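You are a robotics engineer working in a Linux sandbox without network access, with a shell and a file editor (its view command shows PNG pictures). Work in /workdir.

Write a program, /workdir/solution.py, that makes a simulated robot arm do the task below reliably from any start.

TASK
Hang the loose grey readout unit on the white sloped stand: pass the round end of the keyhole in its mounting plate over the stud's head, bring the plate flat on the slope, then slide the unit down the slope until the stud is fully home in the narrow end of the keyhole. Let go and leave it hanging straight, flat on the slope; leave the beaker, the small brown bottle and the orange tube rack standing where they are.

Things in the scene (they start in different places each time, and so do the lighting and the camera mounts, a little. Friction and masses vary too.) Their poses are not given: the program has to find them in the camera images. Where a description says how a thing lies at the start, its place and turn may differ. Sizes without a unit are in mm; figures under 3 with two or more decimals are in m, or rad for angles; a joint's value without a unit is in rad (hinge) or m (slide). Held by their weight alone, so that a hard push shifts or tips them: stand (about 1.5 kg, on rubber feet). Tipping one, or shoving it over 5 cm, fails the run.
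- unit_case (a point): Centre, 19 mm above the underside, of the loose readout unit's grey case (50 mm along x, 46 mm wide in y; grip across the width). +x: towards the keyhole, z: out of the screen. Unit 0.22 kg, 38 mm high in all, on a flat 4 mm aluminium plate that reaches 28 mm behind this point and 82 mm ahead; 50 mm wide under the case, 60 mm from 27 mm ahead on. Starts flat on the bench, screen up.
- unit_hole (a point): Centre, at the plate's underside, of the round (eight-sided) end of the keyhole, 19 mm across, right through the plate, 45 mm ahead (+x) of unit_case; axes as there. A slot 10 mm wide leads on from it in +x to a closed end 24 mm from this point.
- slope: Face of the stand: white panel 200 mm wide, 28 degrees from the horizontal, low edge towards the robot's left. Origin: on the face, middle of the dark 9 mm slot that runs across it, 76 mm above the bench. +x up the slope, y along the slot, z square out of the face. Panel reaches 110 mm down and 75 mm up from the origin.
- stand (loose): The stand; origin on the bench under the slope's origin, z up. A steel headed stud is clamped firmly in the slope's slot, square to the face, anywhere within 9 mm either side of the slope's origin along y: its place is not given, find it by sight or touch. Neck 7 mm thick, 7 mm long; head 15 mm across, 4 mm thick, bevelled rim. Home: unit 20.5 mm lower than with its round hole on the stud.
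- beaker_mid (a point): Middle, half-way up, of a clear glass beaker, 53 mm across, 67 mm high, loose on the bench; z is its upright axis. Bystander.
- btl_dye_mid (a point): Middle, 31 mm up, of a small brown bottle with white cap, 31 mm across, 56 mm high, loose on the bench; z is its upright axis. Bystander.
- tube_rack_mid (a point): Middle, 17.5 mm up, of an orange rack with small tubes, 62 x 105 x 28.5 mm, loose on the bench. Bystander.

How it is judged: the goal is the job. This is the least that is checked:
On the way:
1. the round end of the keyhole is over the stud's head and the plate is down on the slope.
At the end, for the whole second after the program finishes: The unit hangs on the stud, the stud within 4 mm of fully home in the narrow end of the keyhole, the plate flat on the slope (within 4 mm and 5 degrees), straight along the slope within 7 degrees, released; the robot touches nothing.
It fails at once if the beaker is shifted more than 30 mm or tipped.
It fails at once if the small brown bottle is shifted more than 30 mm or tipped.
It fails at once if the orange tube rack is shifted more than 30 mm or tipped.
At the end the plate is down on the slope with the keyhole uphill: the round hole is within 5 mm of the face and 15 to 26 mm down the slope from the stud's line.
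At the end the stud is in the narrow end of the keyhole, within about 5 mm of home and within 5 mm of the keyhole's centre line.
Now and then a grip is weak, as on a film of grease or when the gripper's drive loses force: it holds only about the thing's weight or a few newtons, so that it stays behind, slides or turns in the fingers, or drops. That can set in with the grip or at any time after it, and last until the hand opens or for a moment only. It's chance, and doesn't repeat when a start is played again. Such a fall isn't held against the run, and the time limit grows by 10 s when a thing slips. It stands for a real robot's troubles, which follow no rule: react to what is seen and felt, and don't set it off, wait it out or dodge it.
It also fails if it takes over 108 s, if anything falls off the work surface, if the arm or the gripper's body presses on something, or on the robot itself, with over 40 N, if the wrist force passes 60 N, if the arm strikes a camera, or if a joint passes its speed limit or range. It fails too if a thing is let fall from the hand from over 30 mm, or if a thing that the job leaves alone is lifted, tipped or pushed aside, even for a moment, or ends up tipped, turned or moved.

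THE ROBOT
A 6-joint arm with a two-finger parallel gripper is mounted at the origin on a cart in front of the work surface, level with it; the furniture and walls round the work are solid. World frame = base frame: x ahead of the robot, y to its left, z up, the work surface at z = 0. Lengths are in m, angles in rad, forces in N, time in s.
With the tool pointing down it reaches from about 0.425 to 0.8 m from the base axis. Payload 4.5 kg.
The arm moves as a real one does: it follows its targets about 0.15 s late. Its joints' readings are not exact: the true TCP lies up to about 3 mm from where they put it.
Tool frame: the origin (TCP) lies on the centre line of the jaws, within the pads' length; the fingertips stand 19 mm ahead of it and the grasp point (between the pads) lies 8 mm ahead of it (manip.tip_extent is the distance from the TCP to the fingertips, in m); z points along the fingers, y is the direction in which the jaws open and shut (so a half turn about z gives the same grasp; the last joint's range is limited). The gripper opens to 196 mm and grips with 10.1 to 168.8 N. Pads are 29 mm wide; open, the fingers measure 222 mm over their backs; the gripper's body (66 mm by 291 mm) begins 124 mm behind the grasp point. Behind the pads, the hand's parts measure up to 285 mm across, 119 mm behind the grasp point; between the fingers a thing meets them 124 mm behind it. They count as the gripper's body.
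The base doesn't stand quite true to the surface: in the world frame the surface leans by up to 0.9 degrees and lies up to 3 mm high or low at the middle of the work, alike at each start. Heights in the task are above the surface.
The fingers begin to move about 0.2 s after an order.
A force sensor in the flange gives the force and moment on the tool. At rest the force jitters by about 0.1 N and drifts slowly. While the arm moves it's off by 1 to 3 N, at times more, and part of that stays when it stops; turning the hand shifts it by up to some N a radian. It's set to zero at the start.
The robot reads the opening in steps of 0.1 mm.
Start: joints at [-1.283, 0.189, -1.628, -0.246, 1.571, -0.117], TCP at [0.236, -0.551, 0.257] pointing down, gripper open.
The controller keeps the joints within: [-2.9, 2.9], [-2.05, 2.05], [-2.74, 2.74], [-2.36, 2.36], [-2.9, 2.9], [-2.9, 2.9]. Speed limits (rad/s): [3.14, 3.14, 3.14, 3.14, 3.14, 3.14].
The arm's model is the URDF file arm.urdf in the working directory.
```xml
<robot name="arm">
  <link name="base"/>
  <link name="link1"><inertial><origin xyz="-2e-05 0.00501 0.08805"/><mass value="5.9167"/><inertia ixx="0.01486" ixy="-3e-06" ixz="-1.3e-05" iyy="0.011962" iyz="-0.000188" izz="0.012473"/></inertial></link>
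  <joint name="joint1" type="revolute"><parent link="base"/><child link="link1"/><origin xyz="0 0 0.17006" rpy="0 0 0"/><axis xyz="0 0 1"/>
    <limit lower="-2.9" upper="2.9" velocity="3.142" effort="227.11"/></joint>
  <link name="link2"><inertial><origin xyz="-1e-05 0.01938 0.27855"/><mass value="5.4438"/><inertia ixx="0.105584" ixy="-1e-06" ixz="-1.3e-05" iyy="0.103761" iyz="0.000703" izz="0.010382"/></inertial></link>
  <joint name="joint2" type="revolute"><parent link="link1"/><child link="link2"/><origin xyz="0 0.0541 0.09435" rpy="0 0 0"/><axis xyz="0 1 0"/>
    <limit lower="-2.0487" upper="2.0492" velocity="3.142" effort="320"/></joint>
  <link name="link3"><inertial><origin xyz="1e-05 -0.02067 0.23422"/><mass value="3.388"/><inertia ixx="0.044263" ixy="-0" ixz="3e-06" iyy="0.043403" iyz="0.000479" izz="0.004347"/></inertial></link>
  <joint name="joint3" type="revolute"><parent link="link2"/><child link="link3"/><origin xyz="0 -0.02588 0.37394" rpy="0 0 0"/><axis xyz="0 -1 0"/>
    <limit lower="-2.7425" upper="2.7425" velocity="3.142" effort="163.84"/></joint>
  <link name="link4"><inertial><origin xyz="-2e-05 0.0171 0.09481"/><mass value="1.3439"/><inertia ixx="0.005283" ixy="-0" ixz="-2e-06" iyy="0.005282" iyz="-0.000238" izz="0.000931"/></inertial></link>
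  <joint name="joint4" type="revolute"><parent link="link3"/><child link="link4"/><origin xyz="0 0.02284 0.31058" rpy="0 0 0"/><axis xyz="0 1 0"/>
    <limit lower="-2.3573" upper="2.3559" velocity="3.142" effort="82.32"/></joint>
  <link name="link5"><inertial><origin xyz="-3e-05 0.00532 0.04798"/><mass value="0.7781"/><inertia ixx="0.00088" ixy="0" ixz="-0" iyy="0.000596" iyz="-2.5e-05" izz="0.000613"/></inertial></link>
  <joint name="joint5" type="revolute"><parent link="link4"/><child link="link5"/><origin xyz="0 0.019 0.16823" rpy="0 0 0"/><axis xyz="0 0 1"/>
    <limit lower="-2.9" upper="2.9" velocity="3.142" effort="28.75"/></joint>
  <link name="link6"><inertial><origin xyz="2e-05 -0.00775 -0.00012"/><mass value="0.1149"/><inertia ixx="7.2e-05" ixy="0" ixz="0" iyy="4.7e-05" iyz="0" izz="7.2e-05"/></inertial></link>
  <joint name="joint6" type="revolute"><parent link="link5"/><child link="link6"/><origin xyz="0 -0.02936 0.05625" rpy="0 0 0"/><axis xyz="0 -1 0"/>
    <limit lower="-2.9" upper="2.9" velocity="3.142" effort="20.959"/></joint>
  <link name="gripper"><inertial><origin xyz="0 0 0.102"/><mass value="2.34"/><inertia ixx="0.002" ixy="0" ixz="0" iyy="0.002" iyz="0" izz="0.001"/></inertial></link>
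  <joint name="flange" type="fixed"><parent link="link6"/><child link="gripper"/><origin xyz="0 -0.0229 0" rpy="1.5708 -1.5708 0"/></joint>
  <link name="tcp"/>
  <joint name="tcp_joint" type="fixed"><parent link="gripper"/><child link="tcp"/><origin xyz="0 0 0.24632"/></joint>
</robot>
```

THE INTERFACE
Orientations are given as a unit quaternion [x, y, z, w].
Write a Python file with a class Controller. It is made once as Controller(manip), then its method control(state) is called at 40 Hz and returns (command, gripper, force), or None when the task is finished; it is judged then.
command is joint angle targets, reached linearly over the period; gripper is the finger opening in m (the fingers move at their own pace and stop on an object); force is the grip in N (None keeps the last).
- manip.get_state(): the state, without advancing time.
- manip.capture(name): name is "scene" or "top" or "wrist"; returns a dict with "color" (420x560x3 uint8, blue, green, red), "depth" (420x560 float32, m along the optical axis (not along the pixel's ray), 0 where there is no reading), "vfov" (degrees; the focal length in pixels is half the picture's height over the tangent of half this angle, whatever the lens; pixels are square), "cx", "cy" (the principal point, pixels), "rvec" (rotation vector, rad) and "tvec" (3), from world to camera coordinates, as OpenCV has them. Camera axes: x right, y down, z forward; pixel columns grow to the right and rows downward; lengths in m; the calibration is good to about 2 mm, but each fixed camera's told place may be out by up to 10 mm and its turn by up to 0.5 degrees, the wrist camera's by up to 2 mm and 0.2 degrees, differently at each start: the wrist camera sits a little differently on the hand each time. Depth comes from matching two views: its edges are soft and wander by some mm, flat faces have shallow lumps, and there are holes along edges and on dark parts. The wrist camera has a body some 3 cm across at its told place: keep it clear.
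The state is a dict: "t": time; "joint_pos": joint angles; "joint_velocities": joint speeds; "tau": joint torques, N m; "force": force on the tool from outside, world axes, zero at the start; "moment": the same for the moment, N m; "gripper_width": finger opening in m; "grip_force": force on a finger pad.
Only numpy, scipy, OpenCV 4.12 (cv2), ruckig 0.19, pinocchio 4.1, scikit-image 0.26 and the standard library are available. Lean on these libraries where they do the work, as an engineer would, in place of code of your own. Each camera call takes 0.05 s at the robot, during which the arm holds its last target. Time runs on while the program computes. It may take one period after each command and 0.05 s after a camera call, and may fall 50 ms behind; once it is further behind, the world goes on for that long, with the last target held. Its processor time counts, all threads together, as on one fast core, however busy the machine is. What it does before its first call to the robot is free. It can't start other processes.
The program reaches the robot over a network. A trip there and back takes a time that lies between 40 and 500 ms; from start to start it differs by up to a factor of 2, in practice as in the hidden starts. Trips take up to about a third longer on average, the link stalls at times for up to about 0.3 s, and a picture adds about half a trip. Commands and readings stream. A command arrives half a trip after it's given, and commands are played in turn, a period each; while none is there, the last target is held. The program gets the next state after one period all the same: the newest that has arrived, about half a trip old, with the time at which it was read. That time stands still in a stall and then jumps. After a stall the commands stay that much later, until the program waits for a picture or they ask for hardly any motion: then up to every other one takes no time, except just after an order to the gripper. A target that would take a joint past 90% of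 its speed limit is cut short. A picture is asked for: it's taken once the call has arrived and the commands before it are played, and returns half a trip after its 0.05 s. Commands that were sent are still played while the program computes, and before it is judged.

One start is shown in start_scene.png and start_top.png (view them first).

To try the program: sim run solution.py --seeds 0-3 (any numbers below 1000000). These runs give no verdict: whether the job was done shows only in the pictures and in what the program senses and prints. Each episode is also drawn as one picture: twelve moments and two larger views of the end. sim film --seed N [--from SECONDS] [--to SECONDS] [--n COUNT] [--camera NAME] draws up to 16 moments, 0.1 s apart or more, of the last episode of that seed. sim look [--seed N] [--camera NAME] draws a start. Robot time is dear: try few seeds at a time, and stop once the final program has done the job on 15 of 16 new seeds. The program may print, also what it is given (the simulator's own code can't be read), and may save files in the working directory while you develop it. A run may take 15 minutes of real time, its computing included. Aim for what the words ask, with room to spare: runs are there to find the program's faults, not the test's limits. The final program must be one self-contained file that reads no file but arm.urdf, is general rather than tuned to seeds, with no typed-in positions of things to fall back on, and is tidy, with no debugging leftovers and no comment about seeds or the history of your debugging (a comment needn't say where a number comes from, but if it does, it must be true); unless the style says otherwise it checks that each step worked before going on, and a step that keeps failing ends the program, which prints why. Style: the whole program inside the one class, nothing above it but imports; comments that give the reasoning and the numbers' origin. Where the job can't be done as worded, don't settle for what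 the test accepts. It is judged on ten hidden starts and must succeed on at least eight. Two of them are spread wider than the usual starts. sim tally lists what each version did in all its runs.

View /workdir/start_scene.png

View /workdir/start_top.png

```bash
cd /workdir; ls -la; cat arm.urdf | head -50; sim --help; sim run --help; sim look --help; sim film --help; nproc
```

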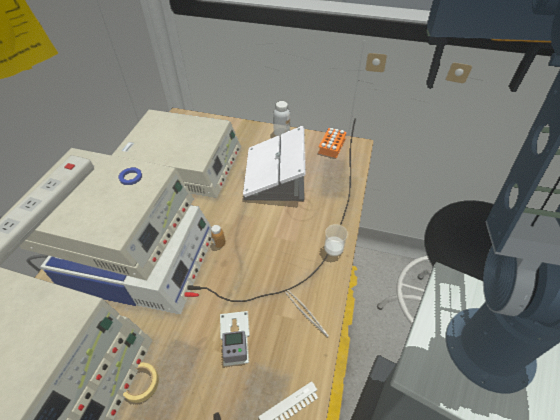

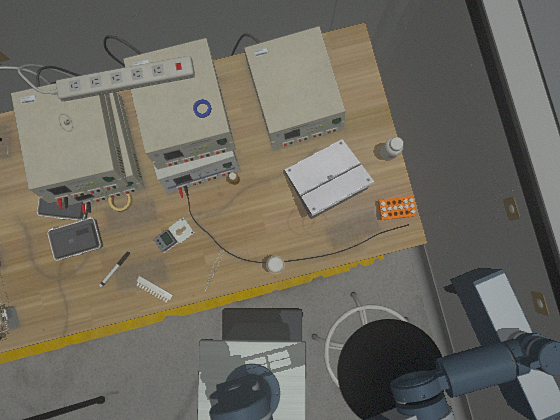

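```text
total 788
drwxr-xr-x  3 agent agent   4096 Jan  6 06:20 .
drwxr-xr-x 23 root  root    4096 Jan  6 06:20 ..
-rw-r--r--  1 agent agent   3059 Jan  1  1970 arm.urdf
drwxr-xr-x  2 agent agent   4096 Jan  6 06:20 pics
-rw-r--r--  1 agent agent 369673 Jan  1  1970 start_scene.png
-rw-r--r--  1 agent agent 414639 Jan  1  1970 start_top.png
<robot name="arm">
  <link name="base"/>
  <link name="link1"><inertial><origin xyz="-2e-05 0.00501 0.08805"/><mass value="5.9167"/><inertia ixx="0.01486" ixy="-3e-06" ixz="-1.3e-05" iyy="0.011962" iyz="-0.000188" izz="0.012473"/></inertial></link>
  <joint name="joint1" type="revolute"><parent link="base"/><child link="link1"/><origin xyz="0 0 0.17006" rpy="0 0 0"/><axis xyz="0 0 1"/>
    <limit lower="-2.9" upper="2.9" velocity="3.142" effort="227.11"/></joint>
  <link name="link2"><inertial><origin xyz="-1e-05 0.01938 0.27855"/><mass value="5.4438"/><inertia ixx="0.105584" ixy="-1e-06" ixz="-1.3e-05" iyy="0.103761" iyz="0.000703" izz="0.010382"/></inertial></link>
  <joint name="joint2" type="revolute"><parent link="link1"/><child link="link2"/><origin xyz="0 0.0541 0.09435" rpy="0 0 0"/><axis xyz="0 1 0"/>
    <limit lower="-2.0487" upper="2.0492" velocity="3.142" effort="320"/></joint>
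  <link name="link3"><inertial><origin xyz="1e-05 -0.02067 0.23422"/><mass value="3.388"/><inertia ixx="0.044263" ixy="-0" ixz="3e-06" iyy="0.043403" iyz="0.000479" izz="0.004347"/></inertial></link>
  <joint name="joint3" type="revolute"><parent link="link2"/><child link="link3"/><origin xyz="0 -0.02588 0.37394" rpy="0 0 0"/><axis xyz="0 -1 0"/>
    <limit lower="-2.7425" upper="2.7425" velocity="3.142" effort="163.84"/></joint>
  <link name="link4"><inertial><origin xyz="-2e-05 0.0171 0.09481"/><mass value="1.3439"/><inertia ixx="0.005283" ixy="-0" ixz="-2e-06" iyy="0.005282" iyz="-0.000238" izz="0.000931"/></inertial></link>
  <joint name="joint4" type="revolute"><parent link="link3"/><child link="link4"/><origin xyz="0 0.02284 0.31058" rpy="0 0 0"/><axis xyz="0 1 0"/>
    <limit lower="-2.3573" upper="2.3559" velocity="3.142" effort="82.32"/></joint>
  <link name="link5"><inertial><origin xyz="-3e-05 0.00532 0.04798"/><mass value="0.7781"/><inertia ixx="0.00088" ixy="0" ixz="-0" iyy="0.000596" iyz="-2.5e-05" izz="0.000613"/></inertial></link>
  <joint name="joint5" type="revolute"><parent link="link4"/><child link="link5"/><origin xyz="0 0.019 0.16823" rpy="0 0 0"/><axis xyz="0 0 1"/>
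    <limit lower="-2.9" upper="2.9" velocity="3.142" effort="28.75"/></joint>
  <link name="link6"><inertial><origin xyz="2e-05 -0.00775 -0.00012"/><mass value="0.1149"/><inertia ixx="7.2e-05" ixy="0" ixz="0" iyy="4.7e-05" iyz="0" izz="7.2e-05"/></inertial></link>
  <joint name="joint6" type="revolute"><parent link="link5"/><child link="link6"/><origin xyz="0 -0.02936 0.05625" rpy="0 0 0"/><axis xyz="0 -1 0"/>
    <limit lower="-2.9" upper="2.9" velocity="3.142" effort="20.959"/></joint>
  <link name="gripper"><inertial><origin xyz="0 0 0.102"/><mass value="2.34"/><inertia ixx="0.002" ixy="0" ixz="0" iyy="0.002" iyz="0" izz="0.001"/></inertial></link>
  <joint name="flange" type="fixed"><parent link="link6"/><child link="gripper"/><origin xyz="0 -0.0229 0" rpy="1.5708 -1.5708 0"/></joint>
  <link name="tcp"/>
  <joint name="tcp_joint" type="fixed"><parent link="gripper"/><child link="tcp"/><origin xyz="0 0 0.24632"/></joint>
</robot>usage: sim [-h] {run,look,film,tally} ...

positional arguments:
  {run,look,film,tally}

options:
  -h, --help            show this help message and exit
usage: sim run [-h] [--seeds SEEDS] [--film] program

positional arguments:
  program

options:
  -h, --help     show this help message and exit
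  --seeds SEEDS
  --film
usage: sim look [-h] [--seed SEED] [--camera CAMERA]

options:
  -h, --help       show this help message and exit
  --seed SEED
  --camera CAMERA
usage: sim film [-h] [--seed SEED] [--from START] [--to STOP] [--n N]
                [--camera CAMERA]

options:
  -h, --help       show this help message and exit
  --seed SEED
  --from START
  --to STOP
  --n N
  --camera CAMERA
4
```

```bash
cd /workdir; for s in 1 2 3 4 5 6; do sim look --seed $s --camera top; done; sim look --seed 1 --camera wrist; ls pics; sim tally; python3 -c "import cv2,pinocchio,ruckig,matplotlib"
```

```text
picture: /workdir/pics/look_1.png
picture: /workdir/pics/look_2.png
picture: /workdir/pics/look_3.png
picture: /workdir/pics/look_4.png
picture: /workdir/pics/look_5.png
picture: /workdir/pics/look_6.png
picture: /workdir/pics/look_7.png
look_1.png
look_2.png
look_3.png
look_4.png
look_5.png
look_6.png
look_7.png
no runs yet
Traceback (most recent call last):
  File "<string>", line 1, in <module>
    import cv2,pinocchio,ruckig,matplotlib
ModuleNotFoundError: No module named 'matplotlib'
```

```bash
cd /workdir; python3 -c "
import cv2,numpy as np
im=[cv2.imread(f'pics/look_{i}.png') for i in range(1,8)]
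print([i.shape for i in im])
cv2.imwrite('m.png',np.vstack([np.hstack(im[0:3]),np.hstack(im[3:6])]))"
```

View /workdir/m.png

View /workdir/pics/look_7.png

```text
[(420, 560, 3), (420, 560, 3), (420, 560, 3), (420, 560, 3), (420, 560, 3), (420, 560, 3), (420, 560, 3)]
```

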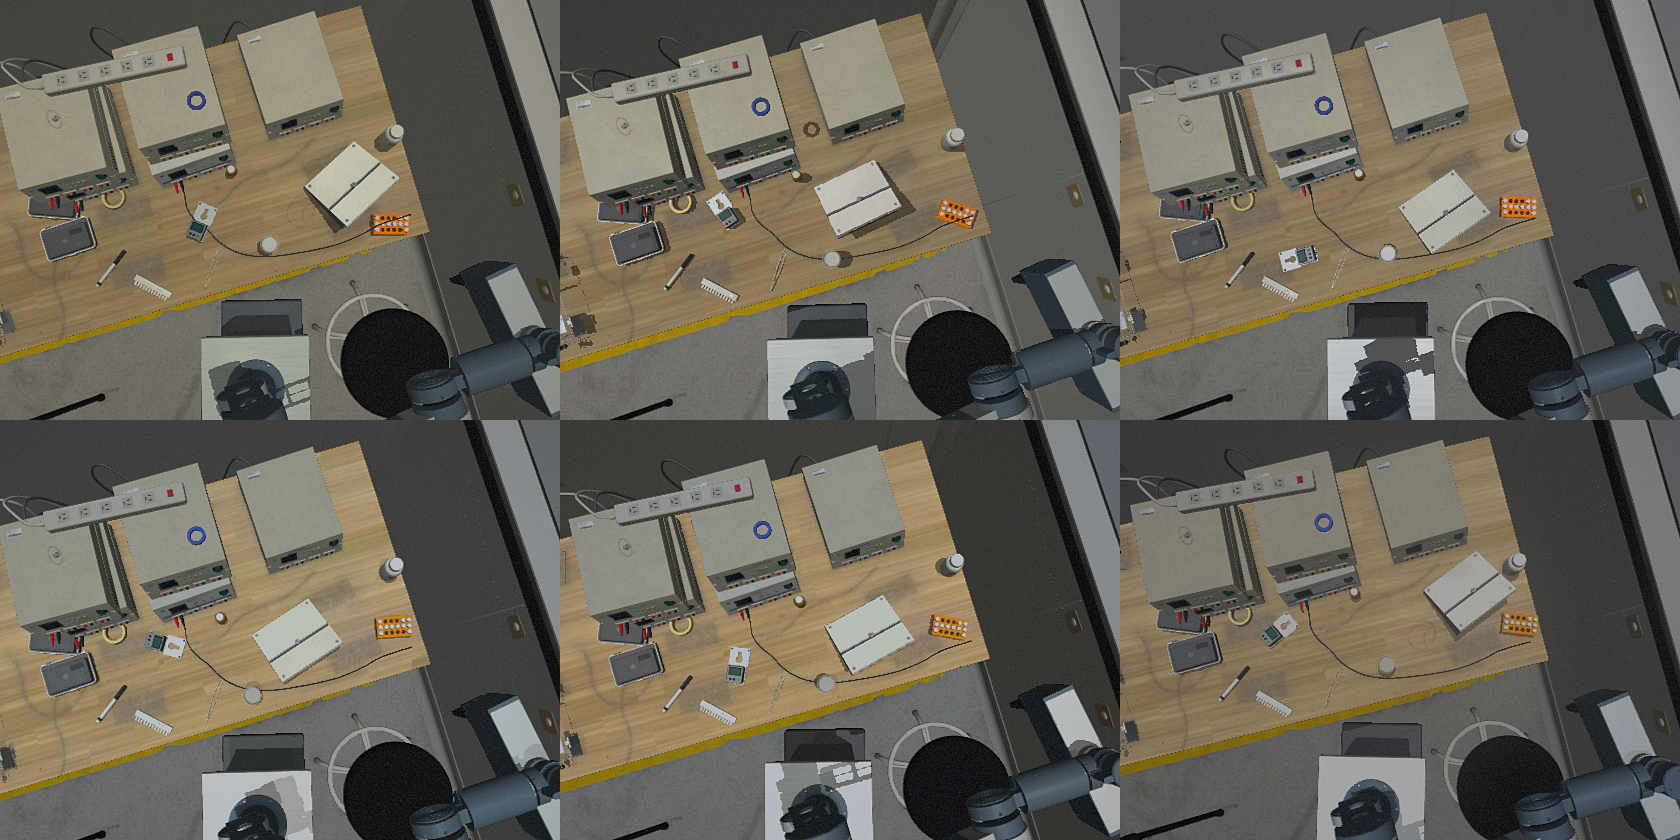

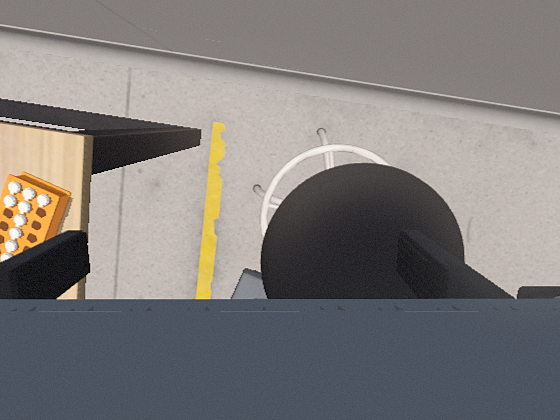

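```bash
cd /workdir; mkdir -p d; cat > cap.py <<'E'
import pickle,os,time,numpy as np
class Controller:
    def __init__(s,m):
        s.m=m
    def control(s,st):
        d={'st':st}
        for n in ('top','scene','wrist'):
            d[n]=s.m.capture(n); print(n,s.m.get_state()['t'])
        k=len([f for f in os.listdir('d') if f.startswith('c')])
        pickle.dump(d,open('d/c%d_%d.pkl'%(time.time()*1000%1e8,os.getpid()),'wb'))
        print(st,s.m.tip_extent,[a for a in dir(s.m) if a[0]!='_'])
        for n in ('top','scene','wrist'): print({k:v for k,v in d[n].items() if k not in('color','depth')})
        return None
E
time sim run cap.py --seeds 0-7 | cut -c1-900| head -60; ls d pics
```

```text
seed 0: ran (3.46 s)
  peaks (forces smoothed over 0.04 s; joint_speed as a share of its limit): {'wrist_N': 0.07, 'joint_speed': 0.0}
  printed:
    top 0.5333
    scene 1.2167
    wrist 1.95
    {'t': 0.0, 'joint_pos': array([-1.2830314 ,  0.18886586, -1.62795882, -0.24560753,  1.5707981 ,
           -0.11707374]), 'joint_velocities': array([ 6.03291406e-04, -1.07748392e-03,  1.79175843e-05,  3.03010823e-04,
           -6.02067471e-04,  1.53646746e-04]), 'tau': array([ 2.94654466e-01, -4.27731026e+01,  3.13360566e+01, -8.20862878e+00,
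            1.48288510e-02,  2.87658425e-03]), 'force': array([0., 0., 0.]), 'moment': array([-5.57705091e-05, -7.84708880e-04,  4.74678562e-04]), 'grip_force': 0.0, 'gripper_width': 0.196524} 0.019 ['PlanningError', 'capture', 'get_state', 'tip_extent']
    {'vfov': 48.67694051272082, 'cx': 278.6810852462443, 'cy': 218.36922835808218, 'rvec': array([ 2.19002213, -2.19015148,  0.07332104]), 'tvec': array([-0.05230389,  0.52861539,  1.35786109])}
    {'vfov': 58.617278776306016, 'cx': 279.7833203626452, 'cy': 203.6207579915139, 'rvec': array([ 0.59476048, -2.73062087,  1.03765298]), 'tvec': array([0.40873705, 0.25620564, 0.78175215])}
    {'vfov': 55.31796077439781, 'cx': 277.9980727028256, 'cy': 212.6231838594833, 'rvec': array([-0.61983905,  3.01676617,  0.33184249]), 'tvec': array([-0.02180015,  0.55772506,  0.61987001])}
seed 1: ran (3.64 s)
  peaks (forces smoothed over 0.04 s; joint_speed as a share of its limit): {'wrist_N': 0.07, 'joint_speed': 0.0}
  printed:
    top 0.525
    scene 1.2583
    wrist 2.0667
    {'t': 0.0, 'joint_pos': array([-1.28299712,  0.18889728, -1.62800662, -0.24564165,  1.57080778,
           -0.11698306]), 'joint_velocities': array([-1.53740249e-05, -6.41367941e-04,  1.49868256e-04,  6.38118284e-04,
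            1.11948531e-03,  9.34260446e-04]), 'tau': array([ 2.96202618e-01, -4.27824642e+01,  3.13395901e+01, -8.20756856e+00,
            2.27178886e-02,  6.66913305e-03]), 'force': array([0., 0., 0.]), 'moment': array([0.00909522, 0.00606313, 0.00342718]), 'grip_force': 0.0, 'gripper_width': 0.196524} 0.019 ['PlanningError', 'capture', 'get_state', 'tip_extent']
    {'vfov': 48.67694051272082, 'cx': 278.6810852462443, 'cy': 218.36922835808218, 'rvec': array([ 2.18257518, -2.22451798,  0.04957152]), 'tvec': array([-0.05579466,  0.49114644,  1.3626973 ])}
    {'vfov': 58.617278776306016, 'cx': 279.7833203626452, 'cy': 203.6207579915139, 'rvec': array([ 0.68799516, -2.69939699,  1.02536339]), 'tvec': array([0.44662901, 0.27013017, 0.77233635])}
    {'vfov': 55.31796077439781, 'cx': 277.9980727028256, 'cy': 212.6231838594833, 'rvec': array([-0.61983853,  3.01676617,  0.3318423 ]), 'tvec': array([-0.02180032,  0.55772513,  0.61986999])}
seed 2: ran (3.76 s)
  peaks (forces smoothed over 0.04 s; joint_speed as a share of its limit): {'wrist_N': 0.07, 'joint_speed': 0.0}
  printed:
    top 0.5417
    scene 1.375
    wrist 2.1917
    {'t': 0.0, 'joint_pos': array([-1.28295098,  0.18889845, -1.62798458, -0.24561072,  1.57077049,
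           -0.11695556]), 'joint_velocities': array([-0.00012694, -0.00119994,  0.00148275,  0.00099814,  0.00068599,
           -0.00050419]), 'tau': array([ 2.94680113e-01, -4.27887572e+01,  3.13357776e+01, -8.20877110e+00,
            1.54766468e-02, -5.12165999e-03]), 'force': array([0., 0., 0.]), 'moment': array([-0.00013962,  0.00132134,  0.00099641]), 'grip_force': 0.0, 'gripper_width': 0.196524} 0.019 ['PlanningError', 'capture', 'get_state', 'tip_extent']
    {'vfov': 48.67694051272082, 'cx': 278.6810852462443, 'cy': 218.36922835808218, 'rvec': array([ 2.15420594, -2.22028467,  0.06580082]), 'tvec': array([-0.04821553,  0.51591972,  1.38523343])}
    {'vfov': 58.617278776306016, 'cx': 279.7833203626452, 'cy': 203.6207579915139, 'rvec': array([ 0.67044911, -2.71471791,  1.02828051]), 'tvec': array([0.4088165 , 0.27020883, 0.78159079])}
    {'vfov': 55.31796077439781, 'cx': 277.9980727028256, 'cy': 212.6231838594833, 'rvec': array([-0.61983875,  3.01676585,  0.33184278]), 'tvec': array([-0.02179899,  0.55772548,  0.61986918])}
seed 3: ran (3.08 s)
  peaks (forces smoothed over 0.04 s; joint_speed as a share of its limit): {'wrist_N': 0.07, 'joint_speed': 0.0}
  printed:
    top 0.4083
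    scene 1.0167
    wrist 1.6083
    {'t': 0.0, 'joint_pos': array([-1.28298422,  0.18889228, -1.62801881, -0.24561462,  1.57085392,
           -0.11700113]), 'joint_velocities': array([-2.74272704e-04, -3.52076105e-04,  1.01174156e-03,  1.17622852e-03,
           -3.28362476e-05, -2.94094272e-04]), 'tau': array([ 2.88704876e-01, -4.27993301e+01,  3.13341693e+01, -8.20076167e+00,
            1.88455383e-02, -1.00287949e-03]), 'force': array([0., 0., 0.]), 'moment': array([-0.00716016,  0.00112148,  0.00545837]), 'grip_force': 0.0, 'gripper_width': 0.196524} 0.019 ['PlanningError', 'capture', 'get_state', 'tip_extent']
    {'vfov': 48.67694051272082, 'cx': 278.6810852462443, 'cy': 218.36922835808218, 'rvec': array([ 2.18411525, -2.21124088,  0.05331025]), 'tvec': array([-0.06270386,  0.50734904,  1.38627224])}
    {'vfov': 58.617278776306016, 'cx': 279.7833203626452, 'cy': 203.6207579915139, 'rvec': array([ 0.70421698, -2.71066156,  1.03610521]), 'tvec': array([0.41849268, 0.28053373, 0.78799609])}
    {'vfov': 55.31796077439781, 'cx': 277.9980727028256, 'cy': 212.6231838594833, 'rvec': array([-0.61983825,  3.01676638,  0.33184233]), 'tvec': array([-0.02179957,  0.55772514,  0.61987016])}
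seed 4: ran (2.98 s)
  peaks (forces smoothed over 0.04 s; joint_speed as a share of its limit): {'wrist_N': 0.07, 'joint_speed': 0.0}
  printed:
    top 0.3667
    scene 0.9417
    wrist 1.5083
    {'t': 0.0, 'joint_pos': array([-1.28298904,  0.18889872, -1.62799426, -0.24558713,  1.57081493,
           -0.11700346]), 'joint_velocities': array([ 5.81407373e-05, -5.87224878e-04,  6.59365928e-04,  2.76013046e-04,
d:
c16541364_1056.pkl
c16541583_1054.pkl
c16541765_1055.pkl
c16543324_1051.pkl
c16552735_1085.pkl
c16552978_1086.pkl
c16554348_1091.pkl
c16557831_1104.pkl

pics:
look_1.png
look_2.png
look_3.png
look_4.png
look_5.png
look_6.png
look_7.png

real	0m36.906s
user	0m0.077s
sys	0m0.039s
```

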